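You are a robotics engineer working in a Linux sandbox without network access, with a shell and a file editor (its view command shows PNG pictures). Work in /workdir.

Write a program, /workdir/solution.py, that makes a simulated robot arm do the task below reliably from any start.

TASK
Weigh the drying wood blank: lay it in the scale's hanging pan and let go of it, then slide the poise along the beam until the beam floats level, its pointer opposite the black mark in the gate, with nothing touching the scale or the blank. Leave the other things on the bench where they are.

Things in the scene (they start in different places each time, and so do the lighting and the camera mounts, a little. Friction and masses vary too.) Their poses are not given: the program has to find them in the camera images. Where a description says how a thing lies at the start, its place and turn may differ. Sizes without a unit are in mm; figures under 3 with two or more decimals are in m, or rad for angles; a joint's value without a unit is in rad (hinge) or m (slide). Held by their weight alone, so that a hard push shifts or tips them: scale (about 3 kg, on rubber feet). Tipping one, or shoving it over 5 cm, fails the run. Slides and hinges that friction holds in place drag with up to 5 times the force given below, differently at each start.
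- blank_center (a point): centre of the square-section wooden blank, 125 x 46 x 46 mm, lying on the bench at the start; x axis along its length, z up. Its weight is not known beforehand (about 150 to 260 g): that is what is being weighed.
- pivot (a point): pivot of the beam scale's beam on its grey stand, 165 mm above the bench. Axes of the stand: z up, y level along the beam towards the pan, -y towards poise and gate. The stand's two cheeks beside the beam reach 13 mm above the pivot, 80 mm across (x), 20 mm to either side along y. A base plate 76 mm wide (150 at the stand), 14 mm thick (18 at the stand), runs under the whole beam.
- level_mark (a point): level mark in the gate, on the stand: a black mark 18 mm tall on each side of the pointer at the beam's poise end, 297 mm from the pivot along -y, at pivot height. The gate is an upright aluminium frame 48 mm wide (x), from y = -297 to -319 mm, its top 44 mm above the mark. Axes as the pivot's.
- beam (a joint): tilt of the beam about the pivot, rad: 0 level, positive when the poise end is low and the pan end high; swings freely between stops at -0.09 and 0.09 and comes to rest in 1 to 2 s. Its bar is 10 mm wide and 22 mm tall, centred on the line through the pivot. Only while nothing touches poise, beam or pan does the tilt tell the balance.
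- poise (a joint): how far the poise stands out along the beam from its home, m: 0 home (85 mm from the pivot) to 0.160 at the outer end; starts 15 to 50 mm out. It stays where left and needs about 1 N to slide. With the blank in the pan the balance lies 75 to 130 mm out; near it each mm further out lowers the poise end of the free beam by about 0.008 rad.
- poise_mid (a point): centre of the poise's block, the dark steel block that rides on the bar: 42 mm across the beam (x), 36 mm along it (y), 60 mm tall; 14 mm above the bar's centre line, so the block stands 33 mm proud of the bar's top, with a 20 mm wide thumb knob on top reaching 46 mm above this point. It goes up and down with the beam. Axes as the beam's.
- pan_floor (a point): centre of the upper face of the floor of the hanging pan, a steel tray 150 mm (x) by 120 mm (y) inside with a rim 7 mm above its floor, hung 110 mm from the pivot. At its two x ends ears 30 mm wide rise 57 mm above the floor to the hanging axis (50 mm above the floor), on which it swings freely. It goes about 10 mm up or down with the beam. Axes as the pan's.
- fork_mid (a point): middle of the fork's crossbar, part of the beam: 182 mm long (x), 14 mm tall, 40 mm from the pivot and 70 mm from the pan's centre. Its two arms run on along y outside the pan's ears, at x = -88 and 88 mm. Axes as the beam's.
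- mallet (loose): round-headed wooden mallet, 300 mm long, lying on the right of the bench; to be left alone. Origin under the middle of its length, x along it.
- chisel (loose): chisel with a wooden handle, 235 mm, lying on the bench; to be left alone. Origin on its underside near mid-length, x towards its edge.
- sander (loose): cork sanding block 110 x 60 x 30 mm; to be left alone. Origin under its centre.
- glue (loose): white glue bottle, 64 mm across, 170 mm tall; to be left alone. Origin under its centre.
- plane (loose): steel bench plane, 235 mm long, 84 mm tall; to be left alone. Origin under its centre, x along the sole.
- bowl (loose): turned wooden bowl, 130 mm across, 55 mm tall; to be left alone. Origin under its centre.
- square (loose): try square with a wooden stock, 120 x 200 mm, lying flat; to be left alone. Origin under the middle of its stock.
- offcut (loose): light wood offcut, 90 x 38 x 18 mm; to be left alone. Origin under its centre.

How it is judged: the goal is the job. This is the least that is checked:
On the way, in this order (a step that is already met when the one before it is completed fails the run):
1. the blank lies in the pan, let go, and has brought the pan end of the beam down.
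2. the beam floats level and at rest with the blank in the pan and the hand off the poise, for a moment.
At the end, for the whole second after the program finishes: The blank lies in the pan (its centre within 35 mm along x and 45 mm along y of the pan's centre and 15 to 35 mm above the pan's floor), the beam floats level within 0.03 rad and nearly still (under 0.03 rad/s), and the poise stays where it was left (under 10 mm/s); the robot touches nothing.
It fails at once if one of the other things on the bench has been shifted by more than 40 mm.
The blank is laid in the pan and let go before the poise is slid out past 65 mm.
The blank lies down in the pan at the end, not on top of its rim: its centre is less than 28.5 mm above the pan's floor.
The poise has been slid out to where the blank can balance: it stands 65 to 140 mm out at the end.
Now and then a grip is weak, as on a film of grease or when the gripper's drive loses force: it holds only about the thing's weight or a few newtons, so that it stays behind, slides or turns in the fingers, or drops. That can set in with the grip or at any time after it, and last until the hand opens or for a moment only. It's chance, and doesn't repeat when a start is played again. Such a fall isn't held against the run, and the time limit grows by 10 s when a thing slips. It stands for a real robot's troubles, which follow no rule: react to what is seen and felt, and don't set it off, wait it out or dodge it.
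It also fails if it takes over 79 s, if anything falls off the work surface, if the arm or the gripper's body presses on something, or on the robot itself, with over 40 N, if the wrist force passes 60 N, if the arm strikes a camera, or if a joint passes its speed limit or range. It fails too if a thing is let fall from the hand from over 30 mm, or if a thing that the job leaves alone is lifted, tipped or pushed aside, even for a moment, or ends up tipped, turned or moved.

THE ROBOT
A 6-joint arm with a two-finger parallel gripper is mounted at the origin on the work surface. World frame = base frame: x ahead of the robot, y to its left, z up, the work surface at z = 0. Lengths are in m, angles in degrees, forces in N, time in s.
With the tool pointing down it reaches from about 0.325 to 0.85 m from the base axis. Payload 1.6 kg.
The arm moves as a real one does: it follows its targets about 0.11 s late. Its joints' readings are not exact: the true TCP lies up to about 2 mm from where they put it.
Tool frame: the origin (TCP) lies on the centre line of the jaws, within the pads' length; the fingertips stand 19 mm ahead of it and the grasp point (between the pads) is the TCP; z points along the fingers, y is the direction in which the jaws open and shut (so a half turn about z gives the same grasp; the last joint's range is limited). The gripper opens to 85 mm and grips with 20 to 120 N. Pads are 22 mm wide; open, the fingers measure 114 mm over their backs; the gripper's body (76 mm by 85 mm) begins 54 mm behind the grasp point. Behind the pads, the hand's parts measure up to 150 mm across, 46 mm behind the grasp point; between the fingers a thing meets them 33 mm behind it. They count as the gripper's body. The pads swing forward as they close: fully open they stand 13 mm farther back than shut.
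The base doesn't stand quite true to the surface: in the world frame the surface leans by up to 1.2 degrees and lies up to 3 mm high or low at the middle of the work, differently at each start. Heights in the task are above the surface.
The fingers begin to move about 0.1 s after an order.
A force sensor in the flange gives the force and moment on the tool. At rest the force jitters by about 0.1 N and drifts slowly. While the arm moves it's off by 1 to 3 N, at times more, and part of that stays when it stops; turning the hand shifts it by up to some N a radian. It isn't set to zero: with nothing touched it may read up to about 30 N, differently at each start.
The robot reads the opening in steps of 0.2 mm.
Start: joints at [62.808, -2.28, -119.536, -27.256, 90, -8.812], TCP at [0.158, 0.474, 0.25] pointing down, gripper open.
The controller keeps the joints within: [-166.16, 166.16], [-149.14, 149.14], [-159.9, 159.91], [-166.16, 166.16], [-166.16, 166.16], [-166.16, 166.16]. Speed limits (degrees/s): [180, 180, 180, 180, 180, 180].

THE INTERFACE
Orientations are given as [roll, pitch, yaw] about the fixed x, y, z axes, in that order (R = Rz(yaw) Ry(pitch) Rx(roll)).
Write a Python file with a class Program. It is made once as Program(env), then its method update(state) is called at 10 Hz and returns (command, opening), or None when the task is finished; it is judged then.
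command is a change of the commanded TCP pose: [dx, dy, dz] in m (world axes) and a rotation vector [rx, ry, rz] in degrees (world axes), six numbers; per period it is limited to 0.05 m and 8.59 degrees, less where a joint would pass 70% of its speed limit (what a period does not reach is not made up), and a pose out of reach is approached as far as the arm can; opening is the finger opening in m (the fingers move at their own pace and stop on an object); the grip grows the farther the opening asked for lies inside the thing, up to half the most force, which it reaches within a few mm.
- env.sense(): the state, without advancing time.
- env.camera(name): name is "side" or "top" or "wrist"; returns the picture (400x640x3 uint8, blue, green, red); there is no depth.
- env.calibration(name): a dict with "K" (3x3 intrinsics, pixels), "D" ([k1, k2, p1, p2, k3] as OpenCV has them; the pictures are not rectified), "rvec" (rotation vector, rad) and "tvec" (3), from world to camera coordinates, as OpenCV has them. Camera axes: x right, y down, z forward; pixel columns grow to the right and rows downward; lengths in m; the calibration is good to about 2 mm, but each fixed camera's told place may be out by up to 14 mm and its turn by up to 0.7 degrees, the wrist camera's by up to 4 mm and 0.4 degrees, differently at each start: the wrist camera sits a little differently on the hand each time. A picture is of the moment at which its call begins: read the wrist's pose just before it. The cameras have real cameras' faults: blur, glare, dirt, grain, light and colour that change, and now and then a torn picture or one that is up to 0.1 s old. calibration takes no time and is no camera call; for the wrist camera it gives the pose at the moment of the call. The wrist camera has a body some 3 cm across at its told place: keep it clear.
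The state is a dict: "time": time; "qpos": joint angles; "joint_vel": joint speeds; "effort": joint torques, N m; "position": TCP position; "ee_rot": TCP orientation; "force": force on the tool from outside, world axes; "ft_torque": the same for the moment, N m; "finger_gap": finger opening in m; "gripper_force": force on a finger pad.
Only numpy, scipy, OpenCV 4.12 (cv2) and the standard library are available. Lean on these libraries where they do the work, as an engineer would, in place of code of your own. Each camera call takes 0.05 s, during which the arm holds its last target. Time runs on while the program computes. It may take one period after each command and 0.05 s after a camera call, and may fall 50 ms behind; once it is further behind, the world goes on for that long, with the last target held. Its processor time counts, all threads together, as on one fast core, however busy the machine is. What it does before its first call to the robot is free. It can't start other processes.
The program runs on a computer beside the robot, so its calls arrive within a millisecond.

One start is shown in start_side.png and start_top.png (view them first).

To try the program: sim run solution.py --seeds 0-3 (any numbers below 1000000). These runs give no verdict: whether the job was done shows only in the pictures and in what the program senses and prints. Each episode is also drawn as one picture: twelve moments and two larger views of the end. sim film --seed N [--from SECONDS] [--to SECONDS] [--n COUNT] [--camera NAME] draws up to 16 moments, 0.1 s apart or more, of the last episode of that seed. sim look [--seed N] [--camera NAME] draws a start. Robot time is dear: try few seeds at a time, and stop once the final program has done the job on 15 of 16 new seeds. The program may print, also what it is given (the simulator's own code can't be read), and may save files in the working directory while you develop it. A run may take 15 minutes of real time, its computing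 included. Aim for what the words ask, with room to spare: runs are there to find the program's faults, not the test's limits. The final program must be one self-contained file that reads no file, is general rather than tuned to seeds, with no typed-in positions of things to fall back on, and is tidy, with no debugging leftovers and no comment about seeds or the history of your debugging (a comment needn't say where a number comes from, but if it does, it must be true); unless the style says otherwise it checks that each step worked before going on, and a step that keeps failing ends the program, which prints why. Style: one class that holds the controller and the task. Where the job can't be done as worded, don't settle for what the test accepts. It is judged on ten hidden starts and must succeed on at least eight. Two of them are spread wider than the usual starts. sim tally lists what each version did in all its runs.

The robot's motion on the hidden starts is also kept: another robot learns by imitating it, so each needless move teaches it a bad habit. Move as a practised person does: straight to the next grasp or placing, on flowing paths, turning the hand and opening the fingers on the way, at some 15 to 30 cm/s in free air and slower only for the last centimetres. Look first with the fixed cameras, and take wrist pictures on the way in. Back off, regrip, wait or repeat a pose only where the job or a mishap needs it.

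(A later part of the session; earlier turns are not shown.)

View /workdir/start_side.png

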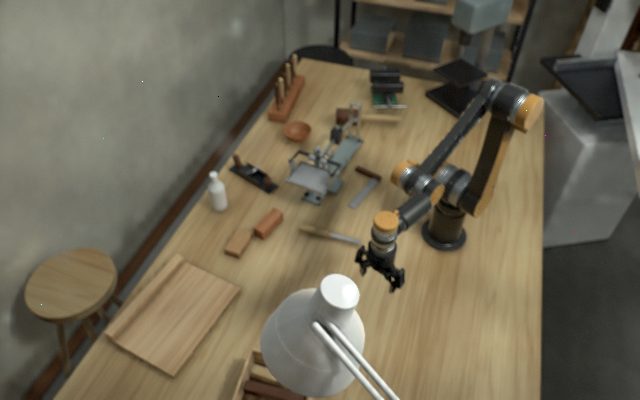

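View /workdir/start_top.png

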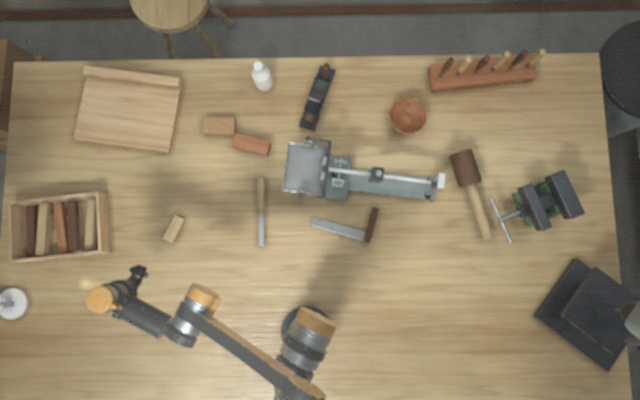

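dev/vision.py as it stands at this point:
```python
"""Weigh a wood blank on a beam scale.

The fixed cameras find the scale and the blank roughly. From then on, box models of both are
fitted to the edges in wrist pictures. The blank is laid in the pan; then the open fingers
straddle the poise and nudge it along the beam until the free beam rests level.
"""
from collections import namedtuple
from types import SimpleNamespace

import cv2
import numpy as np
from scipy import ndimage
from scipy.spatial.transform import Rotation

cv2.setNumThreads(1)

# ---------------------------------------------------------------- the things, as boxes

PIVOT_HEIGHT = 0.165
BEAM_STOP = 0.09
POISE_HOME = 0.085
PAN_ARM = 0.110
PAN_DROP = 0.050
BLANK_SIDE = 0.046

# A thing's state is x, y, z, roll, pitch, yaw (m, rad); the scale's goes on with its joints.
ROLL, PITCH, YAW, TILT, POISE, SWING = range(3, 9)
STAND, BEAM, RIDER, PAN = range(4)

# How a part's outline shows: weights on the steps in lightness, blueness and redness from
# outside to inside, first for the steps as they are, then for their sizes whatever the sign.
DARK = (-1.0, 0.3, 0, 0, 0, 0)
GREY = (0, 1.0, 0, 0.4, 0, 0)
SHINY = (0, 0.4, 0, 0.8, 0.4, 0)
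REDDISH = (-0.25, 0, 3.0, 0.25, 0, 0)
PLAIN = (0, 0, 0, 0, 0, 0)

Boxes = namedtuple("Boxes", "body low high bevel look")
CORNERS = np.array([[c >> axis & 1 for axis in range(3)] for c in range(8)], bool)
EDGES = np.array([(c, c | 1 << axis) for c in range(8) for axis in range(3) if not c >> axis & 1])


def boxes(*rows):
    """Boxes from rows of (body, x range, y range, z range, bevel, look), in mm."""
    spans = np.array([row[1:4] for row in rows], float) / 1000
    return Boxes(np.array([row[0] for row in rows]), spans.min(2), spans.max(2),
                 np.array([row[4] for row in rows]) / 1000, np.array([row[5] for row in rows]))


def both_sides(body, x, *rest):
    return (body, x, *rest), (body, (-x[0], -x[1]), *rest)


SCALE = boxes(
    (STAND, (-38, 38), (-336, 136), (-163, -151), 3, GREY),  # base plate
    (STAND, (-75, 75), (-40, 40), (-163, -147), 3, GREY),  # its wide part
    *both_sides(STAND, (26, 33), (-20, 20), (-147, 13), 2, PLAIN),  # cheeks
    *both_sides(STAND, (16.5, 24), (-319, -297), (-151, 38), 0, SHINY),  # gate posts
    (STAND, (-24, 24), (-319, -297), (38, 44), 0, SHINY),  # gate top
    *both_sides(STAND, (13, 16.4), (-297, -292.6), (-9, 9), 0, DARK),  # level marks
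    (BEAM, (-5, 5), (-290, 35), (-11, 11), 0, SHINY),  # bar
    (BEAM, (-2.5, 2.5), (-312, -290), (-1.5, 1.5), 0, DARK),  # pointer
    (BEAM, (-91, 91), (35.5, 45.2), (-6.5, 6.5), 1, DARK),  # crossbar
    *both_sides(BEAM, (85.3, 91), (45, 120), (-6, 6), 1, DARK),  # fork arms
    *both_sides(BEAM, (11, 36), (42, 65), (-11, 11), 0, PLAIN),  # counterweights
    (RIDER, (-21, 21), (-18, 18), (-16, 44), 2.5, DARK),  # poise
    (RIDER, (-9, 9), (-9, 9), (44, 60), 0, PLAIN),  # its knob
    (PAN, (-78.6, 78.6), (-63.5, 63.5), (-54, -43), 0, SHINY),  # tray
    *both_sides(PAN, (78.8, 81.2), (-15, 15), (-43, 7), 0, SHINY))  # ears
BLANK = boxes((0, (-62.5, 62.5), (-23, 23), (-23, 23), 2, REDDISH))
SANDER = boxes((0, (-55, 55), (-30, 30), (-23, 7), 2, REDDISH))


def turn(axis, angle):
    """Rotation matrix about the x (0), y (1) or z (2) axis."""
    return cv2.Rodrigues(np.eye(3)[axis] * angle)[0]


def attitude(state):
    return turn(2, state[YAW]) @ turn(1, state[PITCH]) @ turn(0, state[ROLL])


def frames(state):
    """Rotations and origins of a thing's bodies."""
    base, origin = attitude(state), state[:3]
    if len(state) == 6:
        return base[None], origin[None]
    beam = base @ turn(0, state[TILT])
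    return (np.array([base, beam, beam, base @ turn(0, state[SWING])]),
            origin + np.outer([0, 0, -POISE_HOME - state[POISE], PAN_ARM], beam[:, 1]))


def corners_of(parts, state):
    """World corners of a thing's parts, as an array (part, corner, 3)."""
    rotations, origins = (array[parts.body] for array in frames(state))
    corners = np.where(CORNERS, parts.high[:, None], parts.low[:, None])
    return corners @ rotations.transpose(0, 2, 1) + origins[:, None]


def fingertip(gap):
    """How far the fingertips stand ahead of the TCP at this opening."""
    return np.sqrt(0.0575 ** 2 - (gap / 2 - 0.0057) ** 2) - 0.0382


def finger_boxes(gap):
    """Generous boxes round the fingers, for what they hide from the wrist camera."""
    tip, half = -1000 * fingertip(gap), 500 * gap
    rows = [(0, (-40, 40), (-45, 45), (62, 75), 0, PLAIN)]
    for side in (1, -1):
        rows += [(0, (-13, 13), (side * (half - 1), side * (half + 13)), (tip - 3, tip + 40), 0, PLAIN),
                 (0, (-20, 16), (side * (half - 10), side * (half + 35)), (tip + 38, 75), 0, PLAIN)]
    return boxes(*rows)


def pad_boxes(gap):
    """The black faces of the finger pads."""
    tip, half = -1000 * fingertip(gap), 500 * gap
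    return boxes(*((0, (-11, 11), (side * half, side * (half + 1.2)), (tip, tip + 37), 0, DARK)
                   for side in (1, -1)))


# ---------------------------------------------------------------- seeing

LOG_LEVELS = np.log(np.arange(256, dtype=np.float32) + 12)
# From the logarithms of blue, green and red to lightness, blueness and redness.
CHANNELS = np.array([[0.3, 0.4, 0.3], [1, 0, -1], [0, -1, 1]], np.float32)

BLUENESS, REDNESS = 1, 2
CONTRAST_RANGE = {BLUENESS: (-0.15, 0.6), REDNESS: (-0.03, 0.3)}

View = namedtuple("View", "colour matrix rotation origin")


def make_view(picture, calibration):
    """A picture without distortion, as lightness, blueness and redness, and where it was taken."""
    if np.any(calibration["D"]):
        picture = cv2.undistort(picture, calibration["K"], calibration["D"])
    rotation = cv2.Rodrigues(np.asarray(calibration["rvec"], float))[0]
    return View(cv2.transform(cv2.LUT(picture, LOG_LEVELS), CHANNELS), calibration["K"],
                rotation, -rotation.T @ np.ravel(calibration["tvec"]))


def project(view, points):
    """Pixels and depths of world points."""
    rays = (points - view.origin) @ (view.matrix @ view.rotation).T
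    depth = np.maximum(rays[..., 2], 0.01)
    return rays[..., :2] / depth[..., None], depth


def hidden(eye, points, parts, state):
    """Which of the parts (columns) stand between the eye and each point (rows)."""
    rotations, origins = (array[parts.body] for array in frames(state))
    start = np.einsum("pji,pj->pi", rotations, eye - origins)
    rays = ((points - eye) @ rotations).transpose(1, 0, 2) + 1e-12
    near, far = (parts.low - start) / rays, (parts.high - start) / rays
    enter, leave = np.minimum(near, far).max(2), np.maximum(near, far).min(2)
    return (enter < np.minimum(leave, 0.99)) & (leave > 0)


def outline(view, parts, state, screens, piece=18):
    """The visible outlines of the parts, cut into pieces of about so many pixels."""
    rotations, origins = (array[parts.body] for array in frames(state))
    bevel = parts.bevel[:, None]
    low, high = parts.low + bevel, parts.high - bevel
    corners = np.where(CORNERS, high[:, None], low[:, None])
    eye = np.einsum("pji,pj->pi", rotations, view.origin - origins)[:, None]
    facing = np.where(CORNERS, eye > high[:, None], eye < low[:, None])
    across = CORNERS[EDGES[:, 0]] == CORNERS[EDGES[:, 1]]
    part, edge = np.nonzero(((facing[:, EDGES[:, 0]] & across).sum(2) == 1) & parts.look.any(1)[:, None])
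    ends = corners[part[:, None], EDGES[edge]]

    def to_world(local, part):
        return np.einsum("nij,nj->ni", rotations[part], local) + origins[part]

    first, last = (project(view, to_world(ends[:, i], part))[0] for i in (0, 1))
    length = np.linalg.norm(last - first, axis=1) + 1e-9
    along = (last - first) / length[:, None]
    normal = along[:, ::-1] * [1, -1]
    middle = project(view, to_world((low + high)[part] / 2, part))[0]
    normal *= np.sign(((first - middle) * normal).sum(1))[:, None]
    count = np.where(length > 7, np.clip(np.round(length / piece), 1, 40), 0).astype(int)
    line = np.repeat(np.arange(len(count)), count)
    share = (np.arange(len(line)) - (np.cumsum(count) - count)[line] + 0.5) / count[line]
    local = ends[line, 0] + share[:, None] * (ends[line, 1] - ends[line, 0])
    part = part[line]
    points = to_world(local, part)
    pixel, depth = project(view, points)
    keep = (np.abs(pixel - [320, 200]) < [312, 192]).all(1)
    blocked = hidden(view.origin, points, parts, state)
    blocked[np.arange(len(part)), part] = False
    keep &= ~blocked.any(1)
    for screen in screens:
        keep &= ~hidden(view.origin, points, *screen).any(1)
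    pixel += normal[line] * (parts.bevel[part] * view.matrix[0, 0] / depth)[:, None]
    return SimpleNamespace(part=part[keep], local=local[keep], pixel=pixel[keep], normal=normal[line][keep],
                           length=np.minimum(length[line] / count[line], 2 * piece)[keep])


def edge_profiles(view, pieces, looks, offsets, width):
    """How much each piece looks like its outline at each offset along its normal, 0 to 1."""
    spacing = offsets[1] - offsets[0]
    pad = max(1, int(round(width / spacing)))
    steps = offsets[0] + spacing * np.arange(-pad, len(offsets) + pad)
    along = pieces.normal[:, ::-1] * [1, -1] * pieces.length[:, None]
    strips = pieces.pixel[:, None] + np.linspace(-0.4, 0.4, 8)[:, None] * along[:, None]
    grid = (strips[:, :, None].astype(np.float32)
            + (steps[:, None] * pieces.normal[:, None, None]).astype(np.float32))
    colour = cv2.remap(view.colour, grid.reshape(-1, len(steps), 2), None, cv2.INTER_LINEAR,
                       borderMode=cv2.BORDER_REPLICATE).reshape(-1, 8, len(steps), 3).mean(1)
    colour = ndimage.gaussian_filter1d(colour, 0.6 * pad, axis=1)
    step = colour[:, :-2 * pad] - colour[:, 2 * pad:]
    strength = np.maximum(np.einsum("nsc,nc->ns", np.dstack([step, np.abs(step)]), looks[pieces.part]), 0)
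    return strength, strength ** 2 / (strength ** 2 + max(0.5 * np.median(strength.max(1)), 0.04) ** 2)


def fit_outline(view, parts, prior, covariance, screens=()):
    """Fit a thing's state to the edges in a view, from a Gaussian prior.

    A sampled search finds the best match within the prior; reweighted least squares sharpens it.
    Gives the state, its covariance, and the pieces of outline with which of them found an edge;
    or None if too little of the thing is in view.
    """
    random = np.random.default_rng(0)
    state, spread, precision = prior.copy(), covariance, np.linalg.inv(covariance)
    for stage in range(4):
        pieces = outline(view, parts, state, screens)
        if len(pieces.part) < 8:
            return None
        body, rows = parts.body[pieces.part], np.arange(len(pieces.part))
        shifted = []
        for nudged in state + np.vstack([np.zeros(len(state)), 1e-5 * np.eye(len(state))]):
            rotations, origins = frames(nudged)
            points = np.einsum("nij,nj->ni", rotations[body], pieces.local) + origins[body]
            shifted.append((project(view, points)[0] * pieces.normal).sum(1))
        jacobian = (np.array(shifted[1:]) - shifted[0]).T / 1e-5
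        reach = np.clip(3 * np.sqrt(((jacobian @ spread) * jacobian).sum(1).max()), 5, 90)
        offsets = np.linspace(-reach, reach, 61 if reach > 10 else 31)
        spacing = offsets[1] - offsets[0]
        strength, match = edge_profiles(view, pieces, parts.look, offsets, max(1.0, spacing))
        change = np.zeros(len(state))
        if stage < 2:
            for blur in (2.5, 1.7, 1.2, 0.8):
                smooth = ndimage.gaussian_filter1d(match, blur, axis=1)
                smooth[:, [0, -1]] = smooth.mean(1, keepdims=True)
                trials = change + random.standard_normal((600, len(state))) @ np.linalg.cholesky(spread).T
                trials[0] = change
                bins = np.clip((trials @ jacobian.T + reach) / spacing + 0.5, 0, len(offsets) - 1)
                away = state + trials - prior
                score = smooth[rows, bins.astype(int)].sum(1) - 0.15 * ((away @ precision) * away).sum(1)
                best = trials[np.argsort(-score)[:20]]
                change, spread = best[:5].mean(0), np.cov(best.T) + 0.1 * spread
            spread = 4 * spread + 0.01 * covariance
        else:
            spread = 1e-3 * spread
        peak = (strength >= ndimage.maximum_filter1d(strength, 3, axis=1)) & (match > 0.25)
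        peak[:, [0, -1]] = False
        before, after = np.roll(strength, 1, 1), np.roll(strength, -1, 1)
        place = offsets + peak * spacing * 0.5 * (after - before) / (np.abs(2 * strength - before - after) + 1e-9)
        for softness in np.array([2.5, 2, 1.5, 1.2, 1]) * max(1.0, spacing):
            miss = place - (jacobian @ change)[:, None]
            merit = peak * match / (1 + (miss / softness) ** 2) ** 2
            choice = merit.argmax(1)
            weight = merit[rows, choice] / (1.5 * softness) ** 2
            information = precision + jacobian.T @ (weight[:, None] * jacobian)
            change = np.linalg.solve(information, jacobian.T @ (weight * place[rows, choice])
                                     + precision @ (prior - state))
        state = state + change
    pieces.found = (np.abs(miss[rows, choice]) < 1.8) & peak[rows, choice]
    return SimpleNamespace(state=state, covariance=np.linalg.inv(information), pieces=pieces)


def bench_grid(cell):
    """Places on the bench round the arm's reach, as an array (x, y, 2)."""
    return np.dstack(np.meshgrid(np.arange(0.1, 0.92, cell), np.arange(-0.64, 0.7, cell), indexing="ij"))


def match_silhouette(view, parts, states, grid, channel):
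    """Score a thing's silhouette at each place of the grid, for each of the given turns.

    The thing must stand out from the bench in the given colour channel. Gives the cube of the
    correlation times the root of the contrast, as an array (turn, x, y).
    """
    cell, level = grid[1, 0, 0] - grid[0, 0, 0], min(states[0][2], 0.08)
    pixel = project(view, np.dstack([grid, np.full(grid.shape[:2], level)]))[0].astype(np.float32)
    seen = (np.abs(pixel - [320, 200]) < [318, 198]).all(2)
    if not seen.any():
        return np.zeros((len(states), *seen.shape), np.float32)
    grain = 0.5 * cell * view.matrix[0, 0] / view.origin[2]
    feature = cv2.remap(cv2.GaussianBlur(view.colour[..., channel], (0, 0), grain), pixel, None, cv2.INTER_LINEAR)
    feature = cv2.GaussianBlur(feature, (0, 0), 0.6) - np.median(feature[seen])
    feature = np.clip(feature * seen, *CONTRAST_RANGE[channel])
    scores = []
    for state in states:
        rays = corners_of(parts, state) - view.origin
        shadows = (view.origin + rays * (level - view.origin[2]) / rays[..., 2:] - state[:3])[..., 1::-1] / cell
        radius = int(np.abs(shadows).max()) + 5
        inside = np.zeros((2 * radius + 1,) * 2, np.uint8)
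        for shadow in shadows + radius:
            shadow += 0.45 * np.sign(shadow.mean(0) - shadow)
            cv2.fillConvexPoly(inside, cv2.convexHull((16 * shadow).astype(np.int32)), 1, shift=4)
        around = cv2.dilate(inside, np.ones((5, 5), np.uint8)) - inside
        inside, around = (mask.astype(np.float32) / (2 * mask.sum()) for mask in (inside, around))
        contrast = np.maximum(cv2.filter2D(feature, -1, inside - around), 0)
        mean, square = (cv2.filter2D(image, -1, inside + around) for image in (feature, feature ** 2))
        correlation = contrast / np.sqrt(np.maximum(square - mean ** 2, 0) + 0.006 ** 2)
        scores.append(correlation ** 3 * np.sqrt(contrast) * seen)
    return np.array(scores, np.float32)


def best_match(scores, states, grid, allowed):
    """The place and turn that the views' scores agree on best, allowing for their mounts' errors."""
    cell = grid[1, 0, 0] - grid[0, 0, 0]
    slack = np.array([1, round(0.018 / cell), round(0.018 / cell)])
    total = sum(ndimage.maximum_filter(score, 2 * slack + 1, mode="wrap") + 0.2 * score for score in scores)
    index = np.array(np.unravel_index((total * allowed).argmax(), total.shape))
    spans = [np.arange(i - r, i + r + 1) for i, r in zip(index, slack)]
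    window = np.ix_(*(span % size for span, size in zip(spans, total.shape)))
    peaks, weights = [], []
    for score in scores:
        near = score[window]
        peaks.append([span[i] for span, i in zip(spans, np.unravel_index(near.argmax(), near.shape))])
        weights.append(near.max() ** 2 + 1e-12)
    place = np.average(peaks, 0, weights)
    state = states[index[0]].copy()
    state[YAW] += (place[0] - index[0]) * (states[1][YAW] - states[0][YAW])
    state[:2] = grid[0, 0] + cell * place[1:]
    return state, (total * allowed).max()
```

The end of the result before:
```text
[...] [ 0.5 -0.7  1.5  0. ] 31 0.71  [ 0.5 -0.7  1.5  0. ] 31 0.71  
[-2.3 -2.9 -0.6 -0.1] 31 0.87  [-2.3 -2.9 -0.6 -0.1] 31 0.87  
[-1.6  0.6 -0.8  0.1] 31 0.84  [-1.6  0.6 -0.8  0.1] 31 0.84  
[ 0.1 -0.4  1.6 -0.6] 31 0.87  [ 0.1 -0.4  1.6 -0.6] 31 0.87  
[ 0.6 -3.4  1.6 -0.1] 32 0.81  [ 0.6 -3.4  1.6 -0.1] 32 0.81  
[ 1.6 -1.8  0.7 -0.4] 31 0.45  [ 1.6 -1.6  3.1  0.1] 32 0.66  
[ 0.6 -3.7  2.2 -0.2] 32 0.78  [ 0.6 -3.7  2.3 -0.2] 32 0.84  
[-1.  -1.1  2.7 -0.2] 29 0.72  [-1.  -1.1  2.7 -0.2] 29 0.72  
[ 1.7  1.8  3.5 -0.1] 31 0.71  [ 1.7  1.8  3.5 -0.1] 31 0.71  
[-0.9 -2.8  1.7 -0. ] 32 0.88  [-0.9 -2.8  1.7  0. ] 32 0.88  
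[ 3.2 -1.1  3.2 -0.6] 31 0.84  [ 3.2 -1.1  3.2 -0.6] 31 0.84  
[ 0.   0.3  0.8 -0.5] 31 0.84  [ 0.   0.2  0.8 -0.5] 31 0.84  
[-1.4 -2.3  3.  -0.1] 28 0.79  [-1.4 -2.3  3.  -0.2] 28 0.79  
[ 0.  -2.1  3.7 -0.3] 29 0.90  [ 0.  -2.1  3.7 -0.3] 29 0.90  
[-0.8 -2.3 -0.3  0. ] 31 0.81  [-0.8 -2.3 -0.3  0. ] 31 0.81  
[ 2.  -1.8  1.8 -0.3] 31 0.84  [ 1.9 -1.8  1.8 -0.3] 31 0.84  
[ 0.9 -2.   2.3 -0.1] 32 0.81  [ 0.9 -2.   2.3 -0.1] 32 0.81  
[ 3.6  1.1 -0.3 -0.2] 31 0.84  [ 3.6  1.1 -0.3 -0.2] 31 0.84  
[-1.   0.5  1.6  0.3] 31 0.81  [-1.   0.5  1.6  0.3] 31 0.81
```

```bash
cd /workdir; cat > dev/task.py <<'E'


# ---------------------------------------------------------------- the hand

# A hand pose is a state like a thing's, of the tool frame turned so that z points up the fingers.
TOOL_TO_HAND = np.diag([1.0, -1.0, -1.0])

PERIOD = 0.1
FAST, BRISK, SLOW, CREEP = 0.28, 0.16, 0.08, 0.04  # m/s
TURN_LEVER = 0.2  # m of travel that a turn of 1 rad counts for
BUMP = 9.0  # N

GRIP_DEPTH = 0.022  # of the fingertips below the blank's top
GAP_AROUND_BLANK = 0.064
GAP_GRIP = 0.036
GAP_RELEASE = 0.054
GAP_AROUND_POISE = 0.060
CARRY_HEIGHT = 0.085  # of the TCP above the pivot
LEVEL = 0.012  # rad
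TILT_PER_METRE = 8.0  # of poise travel
BALANCE_RANGE = (0.075, 0.130)

# What the hand sweeps on its way in: fingers, knuckles, inner links, body and camera.
SWEEP = boxes((0, (-11, 11), (-45, 45), (-14, 20), 0, PLAIN),
              (0, (-14, 14), (-69, 69), (20, 300), 0, PLAIN),
              (0, (-20, 20), (-48, 48), (25, 300), 0, PLAIN),
              (0, (-38, 38), (-43, 43), (54, 300), 0, PLAIN),
              (0, (38, 88), (-42, 15), (105, 300), 0, PLAIN))
# Leans of the hand (roll, pitch) for reaching in beside the scale, the most upright first.
LEANS = sorted(((np.radians(roll), np.radians(pitch))
                for roll in (0, 10, -10, 17, -17, 24, -24) for pitch in (0, 10, -10, 20, -20, 30, -30)),
               key=lambda lean: 0.4 * (lean[0] != 0) + abs(lean[0]) + 1.2 * abs(lean[1]))

# Standard deviations of the states, while only roughly known and once a wrist picture has shown them.
BLANK_ROUGH = np.array([0.014, 0.014, 0.006, 0.008, 0.008, 0.1])
BLANK_FINE = np.array([0.005, 0.005, 0.005, 0.008, 0.008, 0.03])
BLANK_HELD = np.array([0.005, 0.001, 0.006, 0.01, 0.15, 0.01])
BLANK_LAID = np.array([0.006, 0.008, 0.005, 0.08, 0.04, 0.05])
SCALE_ROUGH = np.array([0.014, 0.014, 0.005, 0.008, 0.008, 0.04, 0.01, 0.01, 0.02])
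SCALE_FINE = np.array([0.004, 0.004, 0.003, 0.004, 0.004, 0.008, 0.01, 0.008, 0.02])
SCALE_FREE = np.array([0.002, 0.002, 0.002, 0.004, 0.004, 0.005, 0.06, 0.004, 0.05])


def pose_of(position, rotation):
    return np.r_[position, Rotation.from_matrix(rotation).as_euler("xyz")]


def compose(outer, inner):
    """The pose that is `inner` in the frame of `outer`."""
    rotation = attitude(outer)
    return pose_of(outer[:3] + rotation @ inner[:3], rotation @ attitude(inner))


def inverse(pose):
    rotation = attitude(pose).T
    return pose_of(-rotation @ pose[:3], rotation)


def moved(pose, x=0.0, y=0.0, z=0.0):
    """A pose shifted along its own axes."""
    return np.r_[pose[:3] + attitude(pose) @ [x, y, z], pose[3:6]]


def clearance(hand, points):
    """Distance from what the hand sweeps on its way to a pose to the nearest of the points."""
    local = ((points - hand[:3]) @ attitude(hand))[:, None]
    outside = np.maximum(SWEEP.low - local, local - SWEEP.high)
    return (np.linalg.norm(np.maximum(outside, 0), axis=2) + np.minimum(outside.max(2), 0)).min()


def grasp_pose(blank, roll=0.0, pitch=0.0):
    """The hand round the middle of the blank. Rolled, its lower fingertip stays just off the bench."""
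    rise = GAP_AROUND_BLANK / 2 * abs(np.sin(roll))
    height = max(BLANK_SIDE - GRIP_DEPTH, 0.011 + rise + 0.011 * abs(np.sin(pitch)))
    aside = max(BLANK_SIDE - height - rise, 0) * np.tan(roll) / 2
    tips = np.array([0, aside, height - BLANK_SIDE / 2, roll, pitch, 0])
    return compose(blank, moved(tips, z=fingertip(GAP_AROUND_BLANK if roll else BLANK_SIDE)))


def thing(parts, state, spread):
    return SimpleNamespace(parts=parts, state=state, spread=spread, sure=False)


class Program:
    """The task, written as generators that yield once per control period."""

    def __init__(self, env):
        self.env = env
        self.steps = self.weigh()
        self.sensed = None
        self.opening = 0.085
        self.lead = None  # where the hand is heading; the command is the mean of its last few values
        self.trail = deque(maxlen=3)
        self.sent = None
        self.free_force = np.zeros(3)
        self.camera_shift = np.zeros(3)
        self.scale = self.blank = None
        self.held = None  # the blank, in the hand's frame
        self.lean = (0.0, 0.0)

    def update(self, state):
        self.sensed = state
        if self.lead is None:
            self.sent = self.hand()
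            self.halt()
        try:
            next(self.steps)
        except StopIteration:
            return None
        except RuntimeError as reason:
            print("Stopped:", reason)
            return None
        self.trail.append(self.lead)
        target = np.mean(self.trail, axis=0)
        spin = Rotation.from_matrix(attitude(target) @ attitude(self.sent).T).as_rotvec(degrees=True)
        command, self.sent = np.r_[target[:3] - self.sent[:3], spin], target
        return command, self.opening

    # ------------------------------------------------------------ moving

    def hand(self):
        rotation = Rotation.from_euler("xyz", self.sensed["ee_rot"], degrees=True).as_matrix()
        return pose_of(self.sensed["position"], rotation @ TOOL_TO_HAND)

    def halt(self):
        self.lead = self.hand()
        self.trail.extend([self.lead] * self.trail.maxlen)

    def bumped(self):
        return np.linalg.norm(self.sensed["force"] - self.free_force) > BUMP

    def dropped(self):
        return self.sensed["finger_gap"] < BLANK_SIDE - 0.004

    def go(self, goal, speed, stop=None, look=None):
        """Lead the hand straight to a pose, or to what a function gives as one. The next move
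        blends in without a pause. Calls `look` now and then; halts and gives False once `stop` holds.
        """
        for period in count():
            if stop and stop():
                self.halt()
                return False
            if look and period % 3 == 1:
                look()
            way = (goal() if callable(goal) else goal)[:6] - self.lead
            periods = np.ceil(max(np.linalg.norm(way[:3]), TURN_LEVER * np.linalg.norm(way[3:]))
                              / (speed * PERIOD))
            self.lead = self.lead + way / max(periods, 1)
            yield
            if periods <= 1:
                return True

    def wait(self, periods, stop=None):
        for _ in range(periods):
            if stop and stop():
                self.halt()
                return False
            yield
        return True

    def arrive(self, stop=None):
        """Let the hand catch up with its lead."""
        return (yield from self.wait(self.trail.maxlen, stop))

    # ------------------------------------------------------------ looking

    def wrist_view(self):
        self.sensed = self.env.sense()
        calibration = self.env.calibration("wrist")
        view = make_view(self.env.camera("wrist"), calibration)
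        return view._replace(origin=view.origin + attitude(self.hand()) @ self.camera_shift)

    def from_hand(self, view):
        """The same view, in the hand's frame."""
        hand = self.hand()
        return view._replace(rotation=view.rotation @ attitude(hand),
                             origin=(view.origin - hand[:3]) @ attitude(hand))

    def fixed_views(self):
        views = []
        for name in ("top", "side"):
            picture = cv2.addWeighted(self.env.camera(name), 0.5, self.env.camera(name), 0.5, 0)
            views.append(make_view(picture, self.env.calibration(name)))
        return views

    def in_sight(self, point):
        """Whether a point lies well inside the wrist camera's picture."""
        calibration = self.env.calibration("wrist")
        ray = calibration["K"] @ (cv2.Rodrigues(np.asarray(calibration["rvec"], float))[0] @ point
                                  + np.ravel(calibration["tvec"]))
        return ray[2] > 0 and 70 < ray[0] / ray[2] < 570 and 50 < ray[1] / ray[2] < 330

    def screens(self):
        """What of the hand and its load is in the wrist camera's way."""
        hand = self.hand()
        screens = [(finger_boxes(self.sensed["finger_gap"]), hand)]
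        if self.held:
            screens.append((BLANK, compose(hand, self.held.state)))
        return screens

    def track(self, item, view, screens, spread):
        """Fit a thing to a view. It counts as sure when the fit confirms the one before."""
        fit = fit_outline(view, item.parts, item.state, np.diag(item.spread ** 2), screens)
        if fit is None or fit.pieces.found.mean() < 0.6:
            item.sure = False
            return None
        change = np.abs(fit.state - item.state)
        item.sure = item.spread is spread and change[:3].max() < 0.004 and change[YAW] < 0.03
        item.state, item.spread = fit.state, spread
        return fit

    def calibrate_wrist(self):
        """Correct the wrist camera's place on the hand by where it sees the finger pads."""
        spread = np.array([0.0025, 0.0025, 0.0025, 1e-4, 1e-4, 1e-4])
        for _ in range(4):
            fit = fit_outline(self.from_hand(self.wrist_view()), pad_boxes(self.sensed["finger_gap"]),
                              np.zeros(6), np.diag(spread ** 2))
            if fit and fit.pieces.found.mean() > 0.65:
                self.camera_shift = -fit.state[:3]
                return

    def find_scale(self, views):
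        grid = bench_grid(0.01)
        turns = [np.array([*grid.mean((0, 1)), PIVOT_HEIGHT, 0, 0, yaw, BEAM_STOP, 0.033, 0])
                 for yaw in np.radians(np.arange(-48, 49, 4))]
        scores = [match_silhouette(view, SCALE, turns, grid, BLUENESS) for view in views]
        state, score = best_match(scores, turns, grid, within_reach(grid))
        if score < 0.06:
            raise RuntimeError("the scale is not to be seen")
        self.scale = thing(SCALE, state, SCALE_ROUGH)

    def find_blank(self, views, near, ruled_out):
        """Find what looks more like the blank than like the sanding block, the nearer the better."""
        grid = bench_grid(0.006)
        turns = [np.array([*near[:2], BLANK_SIDE / 2, 0, 0, yaw]) for yaw in np.radians(np.arange(0, 180, 12))]
        scores = []
        for view in views:
            rival = match_silhouette(view, SANDER, turns[::2], grid, REDNESS).max(0)
            scores.append(np.maximum(match_silhouette(view, BLANK, turns, grid, REDNESS)
                                     - 0.7 * ndimage.maximum_filter(rival, 5), 0))
        weight = within_reach(grid) / (1 + (np.linalg.norm(grid - near[:2], axis=2) / 0.5) ** 2)
        for place in ruled_out:
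            weight *= np.linalg.norm(grid - place[:2], axis=2) > 0.06
        self.blank = thing(BLANK, best_match(scores, turns, grid, weight)[0], BLANK_ROUGH)

    def pan(self, tilt=None):
        """Pose of the middle of the pan's floor, at the beam's present tilt or a given one."""
        state = self.scale.state
        tilt = state[TILT] if tilt is None else tilt
        return moved(state, y=PAN_ARM * np.cos(tilt), z=PAN_ARM * np.sin(tilt) - PAN_DROP)

    # ------------------------------------------------------------ picking the blank up

    def scale_points(self):
        """Points along the edges of the scale's parts near the blank."""
        ends = corners_of(SCALE, self.scale.state)[SCALE.body != RIDER][:, EDGES]
        points = np.linspace(ends[:, :, 0], ends[:, :, 1], 12).reshape(-1, 3)
        points = points[np.linalg.norm(points[:, :2] - self.blank.state[:2], axis=1) < 0.16]
        return np.vstack([points, self.scale.state[:3]])

    def plan_grasp(self):
        """Choose the way round that turns the hand least, and the least lean that clears the scale."""
        state = self.blank.state
        midway = (self.lead[YAW] + self.scale.state[YAW]) / 2
        state = compose(state, np.array([0, 0, 0, 0, 0, np.pi * round((midway - state[YAW]) / np.pi)]))
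        self.blank.state, points, best = state, self.scale_points(), -np.inf
        for lean in LEANS:
            room = clearance(grasp_pose(state, *lean), points)
            if room > best:
                self.lean, best = lean, room
            if room > 0.007:
                break
        return best

    def grasp(self, back=0.0):
        return moved(grasp_pose(self.blank.state, *self.lean), z=back)

    def beside_scale(self):
        return np.linalg.norm(self.blank.state[:2] - self.pan()[:2]) < 0.2

    def look_at_blank(self):
        if self.blank.sure or not self.in_sight(self.blank.state[:3]):
            return
        view, screens = self.wrist_view(), self.screens()
        if self.beside_scale() and not self.scale.sure:
            self.track(self.scale, view, screens, SCALE_FINE)
        if self.track(self.blank, view, screens + [(SCALE, self.scale.state)], BLANK_FINE):
            self.plan_grasp()

    def reach_blank(self):
        """Come down to just above the blank, making sure of it on the way. False if it isn't there."""
        self.plan_grasp()
        self.opening = GAP_AROUND_BLANK
        above = max(0.19 - self.blank.state[2], 0.1)
        if self.lead[2] > self.blank.state[2] + 0.14:
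            yield from self.go(lambda: self.grasp(above), FAST, look=self.look_at_blank)
        yield from self.go(lambda: self.grasp(0.11), BRISK, look=self.look_at_blank)
        for _ in range(8):
            if self.blank.sure:
                return True
            self.look_at_blank()
            yield from self.go(self.grasp(0.09), SLOW)
        return False

    def draw_blank_clear(self):
        """With the leaning fingers round the blank, draw it away from the pan while righting the hand."""
        away, points = -np.sign(self.lean[0]), self.scale_points()
        for distance in np.arange(0.01, 0.12, 0.005):
            place = moved(self.blank.state, y=away * distance)
            upright = grasp_pose(place)
            if clearance(upright, points) > 0.012:
                break
        slack = (GAP_AROUND_BLANK - BLANK_SIDE) / 2
        if not (yield from self.go(moved(upright, y=away * slack), SLOW, self.bumped)):
            return False
        yield from self.arrive()
        self.blank, self.lean = thing(BLANK, place, BLANK_FINE), (0.0, 0.0)
        self.track(self.blank, self.wrist_view(), self.screens(), BLANK_FINE)
        return (yield from self.go(self.grasp(), SLOW, self.bumped))

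    def grip_blank(self):
        """Lower the fingers round the blank and close them. False if they don't get hold of it."""
        if self.plan_grasp() < -0.002:
            raise RuntimeError("the blank lies where the hand can't get round it")
        self.free_force = self.sensed["force"]
        if not ((yield from self.go(self.grasp(0.025), BRISK, self.bumped))
                and (yield from self.go(self.grasp(), SLOW, self.bumped))
                and (not self.lean[0] or (yield from self.draw_blank_clear()))
                and (yield from self.wait(2, self.bumped))):
            return False
        self.opening = GAP_GRIP
        for period in range(10):
            gap = self.sensed["finger_gap"]
            yield
            if period > 1 and abs(gap - self.sensed["finger_gap"]) < 0.0006 and gap < BLANK_SIDE + 0.004:
                break
        if abs(self.sensed["finger_gap"] - BLANK_SIDE) > 0.004:
            return False
        held = compose(inverse(self.hand()), self.blank.state)
        held[[1, ROLL, YAW]] = 0
        self.held = thing(BLANK, held, BLANK_HELD)
        return True

    # ------------------------------------------------------------ laying it in the pan

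    def laying(self, tilt, up=0.0):
        """The hand's pose that has the blank on the pan's floor, a little away from the counterweights."""
        return compose(moved(self.pan(tilt), y=0.003, z=BLANK_SIDE / 2 + up), inverse(self.held.state))

    def look_at_load(self):
        view = self.wrist_view()
        self.track(self.held, self.from_hand(view),
                   [(finger_boxes(self.sensed["finger_gap"]), np.zeros(6))], BLANK_HELD)
        self.held.state[[1, ROLL, YAW]] = 0
        if self.in_sight(self.pan()[:3]):
            self.track(self.scale, view, self.screens(), SCALE_FINE)

    def slipped(self):
        tip = np.array([0, 0, -fingertip(BLANK_SIDE), 0, 0, 0])
        depth = BLANK_SIDE / 2 - compose(inverse(self.held.state), tip)[2]
        return self.dropped() or depth < 0.006 or abs(self.held.state[PITCH]) > 0.65

    def carry_blank(self):
        """Lift the blank clear of the pan's edge and bring it over the pan. False if it slips."""
        start, stand = self.lead, self.scale.state[:6]
        corners = (corners_of(BLANK, self.blank.state)[0] - stand[:3]) @ attitude(stand)
        under = corners[:, 2].max() < -PAN_DROP and np.abs(corners[:, 0]).min() < 0.11
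        away = attitude(stand)[:, 1] * under * np.clip(0.195 - corners[:, 1].min(), 0, 0.08)
        clear = moved(start, z=0.04) + np.r_[away, 0, 0, 0]
        high = moved(clear, z=max(stand[2] + CARRY_HEIGHT - 0.02 - clear[2], 0))
        if not self.beside_scale():
            high[[0, 1, YAW]] += 0.25 * (self.laying(BEAM_STOP) - high)[[0, 1, YAW]]
        self.scale.sure = False
        if not ((yield from self.go(moved(start, z=0.03), BRISK, self.slipped))
                and (not away.any() or (yield from self.go(clear, BRISK, self.slipped)))
                and (yield from self.go(high, FAST, self.slipped))
                and (yield from self.go(lambda: self.laying(BEAM_STOP, CARRY_HEIGHT), FAST,
                                        self.slipped, self.look_at_load))):
            return False
        for _ in range(15):
            if not (yield from self.go(self.laying(BEAM_STOP, 0.07), BRISK, self.slipped)):
                return False
            self.look_at_load()
            if self.scale.sure:
                return True
        raise RuntimeError("the wrist camera can't make out the pan")

    def lower_blank(self):
        """Lower the blank until it has taken the pan most of the way down. False if that goes wrong."""
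        self.free_force = self.sensed["force"]

        def mishap():
            return self.slipped() or self.bumped()

        if not (yield from self.go(lambda: self.laying(BEAM_STOP, 0.008), BRISK, mishap, self.look_at_load)):
            return False
        goal = self.laying(-0.05)
        if (yield from self.go(goal, SLOW, self.bumped)):
            yield from self.arrive(self.bumped)
        return self.hand()[2] < goal[2] + 0.012

    def let_go(self, gap):
        if self.held:
            self.blank = thing(BLANK, compose(self.hand(), self.held.state), BLANK_LAID)
        self.held, self.opening = None, gap
        for _ in range(10):
            yield
            if self.sensed["finger_gap"] > gap - 0.002:
                return
        raise RuntimeError("the fingers don't open")

    def look_at_pan(self):
        """Whether the blank lies flat in the pan and has brought the pan down."""
        view, screens = self.wrist_view(), self.screens()
        if not (self.track(self.scale, view, screens + [(BLANK, self.blank.state)], SCALE_FREE)
                and self.track(self.blank, view, screens + [(SCALE, self.scale.state)], BLANK_LAID)):
            return False
        rotations, origins = frames(self.scale.state)
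        x, y, z = (self.blank.state[:3] - origins[PAN]) @ rotations[PAN]
        return (abs(x) < 0.02 and abs(y) < 0.035 and abs(z + PAN_DROP - BLANK_SIDE / 2) < 0.0075
                and abs(self.blank.state[PITCH] - self.scale.state[PITCH]) < 0.045
                and self.scale.state[TILT] < -0.06)

    def leave_pan(self):
        """Rise from the pan, checking on the way that the blank lies in it."""
        self.scale.state[TILT], self.scale.spread = -BEAM_STOP, SCALE_FREE
        self.blank.state[2] = self.pan()[2] + BLANK_SIDE / 2
        yield from self.go(moved(self.lead, z=0.03), BRISK)
        self.opening = GAP_AROUND_POISE
        yield from self.go(moved(self.scale.state, y=PAN_ARM - 0.01, z=CARRY_HEIGHT), FAST)
        for _ in range(8):
            yield
            if self.look_at_pan():
                return True
        return False

    def load_pan(self):
        views = self.fixed_views()
        self.find_scale(views)
        self.find_blank(views, moved(self.pan(), y=0.2), [])
        if not (yield from self.reach_blank()):
            raise RuntimeError("reach")
        if not (yield from self.grip_blank()):
            raise RuntimeError("grip")
        if not (yield from self.carry_blank()):
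            raise RuntimeError("carry")
        if not (yield from self.lower_blank()):
            raise RuntimeError("lower")
        yield from self.let_go(GAP_RELEASE)
        if not (yield from self.leave_pan()):
            print("leave")

    # ------------------------------------------------------------ balancing

    def at_poise(self, poise, tilt, height, side=0):
        """The hand astride the poise, the fingertips at a height above the pivot: centred (side 0),
        or with a pad against the poise's inner (1) or outer (-1) face."""
        face = -POISE_HOME - poise + 0.018 * side
        across = [face * np.cos(tilt) - z * np.sin(tilt) for z in (0.024, 0.042)]
        y = np.mean(across) + side * (np.ptp(across) - GAP_AROUND_POISE) / 2
        return moved(self.scale.state, y=y, z=height + fingertip(GAP_AROUND_POISE))

    def pushing(self, poise, tilt, side=0):
        """As at_poise, with the fingertips a centimetre above the bar."""
        return self.at_poise(poise, tilt, 0.021 + 0.04 * abs(tilt) - (POISE_HOME + poise) * np.sin(tilt), side)

    def watching(self, poise):
        """Astride the poise, just clear of the bar's whole swing."""
        return self.at_poise(poise, 0, 0.018 + (POISE_HOME + poise + 0.045) * BEAM_STOP)

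    def look_at_beam(self):
        """Fit the scale to a wrist picture; False unless both poise and stand were made out."""
        before = self.scale.state
        fit = self.track(self.scale, self.wrist_view(), self.screens() + [(BLANK, self.blank.state)], SCALE_FREE)
        if fit:
            body = SCALE.body[fit.pieces.part]
            if all(fit.pieces.found[body == part].sum() >= max(4, 0.5 * (body == part).sum())
                   for part in (STAND, RIDER)):
                return True
        self.scale.state = before
        return False

    def read_beam(self):
        """Watch the free beam until it rests; gives the poise's place and the tilt."""
        readings, start = [], self.sensed["time"]
        while self.sensed["time"] < start + 6:
            if self.look_at_beam():
                readings.append((self.sensed["time"], *self.scale.state[[POISE, TILT]]))
                times, poises, tilts = np.transpose(readings)
                at_stop = abs(tilts[-1]) > BEAM_STOP - 0.008
                since = np.flatnonzero(times <= times[-1] - (0.25 if at_stop else 0.55))
                if len(since) and np.ptp(tilts[since[-1]:]) < 0.004:
                    return np.median(poises[since[-1]:]), np.median(tilts[-2:])
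            yield
        raise RuntimeError("the beam can't be seen to come to rest")

    def reach_poise(self):
        """Come over the poise's knob and down astride the poise."""
        def over():
            return self.at_poise(*self.scale.state[[POISE, TILT]], 0.088)

        def look():
            if self.in_sight(frames(self.scale.state)[1][RIDER]):
                self.scale.spread = SCALE_ROUGH
                self.look_at_beam()

        yield from self.go(over, FAST, look=look)
        for _ in range(15):
            yield
            before = self.scale.state
            if self.look_at_beam() and np.linalg.norm(frames(before)[1][RIDER]
                                                      - frames(self.scale.state)[1][RIDER]) < 0.005:
                return
            yield from self.go(over, SLOW)
        raise RuntimeError("the wrist camera can't make out the poise")

    def slide_poise(self, poise, tilt, target):
        """Push the poise to a place with one finger, then draw that finger back from it."""
        side = np.sign(target - poise)
        self.free_force = self.sensed["force"]
        short = target - side * min(0.008, abs(target - poise))
        if not ((yield from self.go(self.pushing(poise, tilt), BRISK, self.bumped))
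                and (yield from self.go(self.pushing(poise, tilt, side), SLOW))
                and (yield from self.go(self.pushing(short, tilt, side), SLOW))
                and (yield from self.go(self.pushing(target, tilt, side), CREEP))
                and (yield from self.wait(4))):
            raise RuntimeError("bump")
        yield from self.go(self.pushing(target, tilt), BRISK)
        yield from self.go(self.watching(target), BRISK)
        yield from self.arrive()
        self.scale.state[POISE] = target

    def balance(self):
        """Halve the range while the beam stays on a stop; once it floats, its tilt tells what is left."""
        yield from self.reach_poise()
        poise, tilt = self.scale.state[[POISE, TILT]]
        low, high = BALANCE_RANGE
        target = (low + high) / 2
        for _ in range(10):
            yield from self.slide_poise(poise, tilt, target)
            poise, tilt = yield from self.read_beam()
            print(f"poise {1000 * poise:.1f} mm (aimed {1000 * target:.1f}), tilt {tilt:+.4f} rad")
            if abs(tilt) < LEVEL:
                return
            target = poise - tilt / TILT_PER_METRE
            if tilt < 0.008 - BEAM_STOP:
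                low = target
                target = max((low + high) / 2, low + 0.004)
            elif tilt > BEAM_STOP - 0.008:
                high = target
                target = min((low + high) / 2, high - 0.004)
            target = np.clip(target, 0.067, 0.138)
        raise RuntimeError("the beam won't float level")

    def weigh(self):
        self.calibrate_wrist()
        yield from self.load_pan()
        yield from self.balance()
        yield from self.go(moved(self.lead, z=0.05), BRISK)
        yield from self.arrive()
E
python3 - <<'E'
s=open('/workdir/dev/vision.py').read()
s=s.replace("from collections import namedtuple\n","from collections import deque, namedtuple\nfrom itertools import count\n")
s=s.replace("    count = np.where(length > 7","    cuts = np.where(length > 7").replace("np.repeat(np.arange(len(count)), count)","np.repeat(np.arange(len(cuts)), cuts)").replace("(np.cumsum(count) - count)[line] + 0.5) / count[line]","(np.cumsum(cuts) - cuts)[line] + 0.5) / cuts[line]").replace("/ count[line], 2","/ cuts[line], 2")
s=s.replace('''def match_silhouette''','''def within_reach(grid):
    distance = np.linalg.norm(grid, axis=2)
    return (distance > 0.3) & (distance < 0.85) & (grid[..., 0] > 0.18) & (np.abs(grid[..., 1]) < 0.62)


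def match_silhouette''')
open('/workdir/solution.py','w').write(s+open('/workdir/dev/task.py').read())
E
cat > dev/rec.py <<'E'
import sys,os,pickle,time,numpy as np
sys.dont_write_bytecode=True
sys.path.insert(0,'/workdir')
import solution as S
np.set_printoptions(suppress=True,linewidth=200)
class Env:
    def __init__(s,env,put): s.e=env;s.put=put;s.last={}
    def sense(s): return s.e.sense()
    def calibration(s,n): return s.e.calibration(n)
    def camera(s,n):
        st=s.e.sense();c=s.e.calibration(n);im=s.e.camera(n);s.put(('pic',n,st,c,im));return im
class Program(S.Program):
    def __init__(s,env):
        s.name='/workdir/data/r%d_%d.pkl'%(time.time(),os.getpid());s.f=open(s.name,'wb');print(s.name)
        def put(x): pickle.dump(x,s.f);s.f.flush()
        s.put=put;fo=S.fit_outline
        def fit(view,parts,prior,cov,screens=()):
            r=fo(view,parts,prior,cov,screens)
            put(('fit',s.sensed['time'],s.where(),view._replace(colour=None)._asdict(),parts._asdict(),prior.copy(),cov,[(b._asdict(),q.copy()) for b,q in screens],r));return r
        S.fit_outline=fit
        super().__init__(Env(env,put))
    def where(s):
        g=s.steps;n=[]
        if g.gi_running:
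            f=sys._getframe(2)
            while f and f.f_code.co_name!='update': n.insert(0,f.f_code.co_name);f=f.f_back
        else:
            while g is not None and hasattr(g,'gi_code'): n.append(g.gi_code.co_name);g=g.gi_yieldfrom
        return '.'.join(x for x in n[1:] if x not in('track','load_pan'))
    def update(s,st):
        t=time.process_time();r=super().update(st)
        s.put(('tick',st,s.sent.copy(),s.opening,s.where(),time.process_time()-t,s.lean))
        if r is None: print('end',round(st['time'],1))
        return r
E
cat > dev/show.py <<'E'
import sys,pickle,glob,numpy as np,cv2
sys.path.insert(0,'/workdir')
import solution as S
np.set_printoptions(suppress=True,linewidth=220)
def events(f):
    if not f.endswith('pkl'): f=glob.glob('/workdir/data/r*_%s.pkl'%f)[-1]
    h=open(f,'rb')
    while 1:
        try: yield pickle.load(h)
        except Exception: return
def kind(e): return 'scale' if len(e[5])==9 else 'pads' if len(e[4]['body'])==2 else 'blank'
def overlay(pic,e,r=None):
    im=cv2.undistort(pic[4],pic[3]['K'],pic[3]['D']);r=r or e[8]
    if r is not None:
        p=r.pieces
        for u,n,ok in zip(p.pixel,p.normal,p.found):
            t=n[::-1]*[1,-1]*4;cv2.line(im,tuple(np.round(u-t).astype(int)),tuple(np.round(u+t).astype(int)),(0,255,0) if ok else (0,0,255),1)
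    return im
if __name__=='__main__':
    mode=sys.argv[2];t0,t1=(map(float,sys.argv[3:5]) if len(sys.argv)>3 else (0,999));ims=[];F0=None
    for e in events(sys.argv[1]):
        if e[0]=='pic': pic=e
        if e[0]=='tick':
            st=e[1];F0=st['force'] if F0 is None else F0
            if 't' in mode and t0<=st['time']<=t1: print('%.2f'%st['time'],(st['position']*1e3).round(1),((e[2][:3]-st['position'])*1e3).round(1),np.degrees(e[2][3:]).round(),(st['force']-F0).round(1),'%.1f/%.0f %.0fN'%(st['finger_gap']*1e3,e[3]*1e3,st['gripper_force']),e[4],'%.0fms'%(e[5]*1e3))
        if e[0]=='fit' and t0<=e[1]<=t1:
            r=e[8]
            if 'f' in mode: print('   %.2f'%e[1],e[2],kind(e),None if r is None else '%s n=%d %.2f'%((r.state*1e3).round(1),len(r.pieces.found),r.pieces.found.mean()))
            if 'p' in mode:
                im=overlay(pic,e);cv2.putText(im,'%.2f %s'%(e[1],kind(e)),(5,20),0,.6,(255,0,0),2);ims.append(im)
    if ims:
        if len(ims)>12: ims=[ims[int(i)] for i in np.linspace(0,len(ims)-1,12)]
        while len(ims)%3: ims.append(ims[0]*0)
        cv2.imwrite('/workdir/m.png',np.vstack([np.hstack(ims[i:i+3]) for i in range(0,len(ims),3)]))
E
sim run dev/rec.py --seeds 0; python3 dev/show.py $(ls -t data/r*|head -1) tfp
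```

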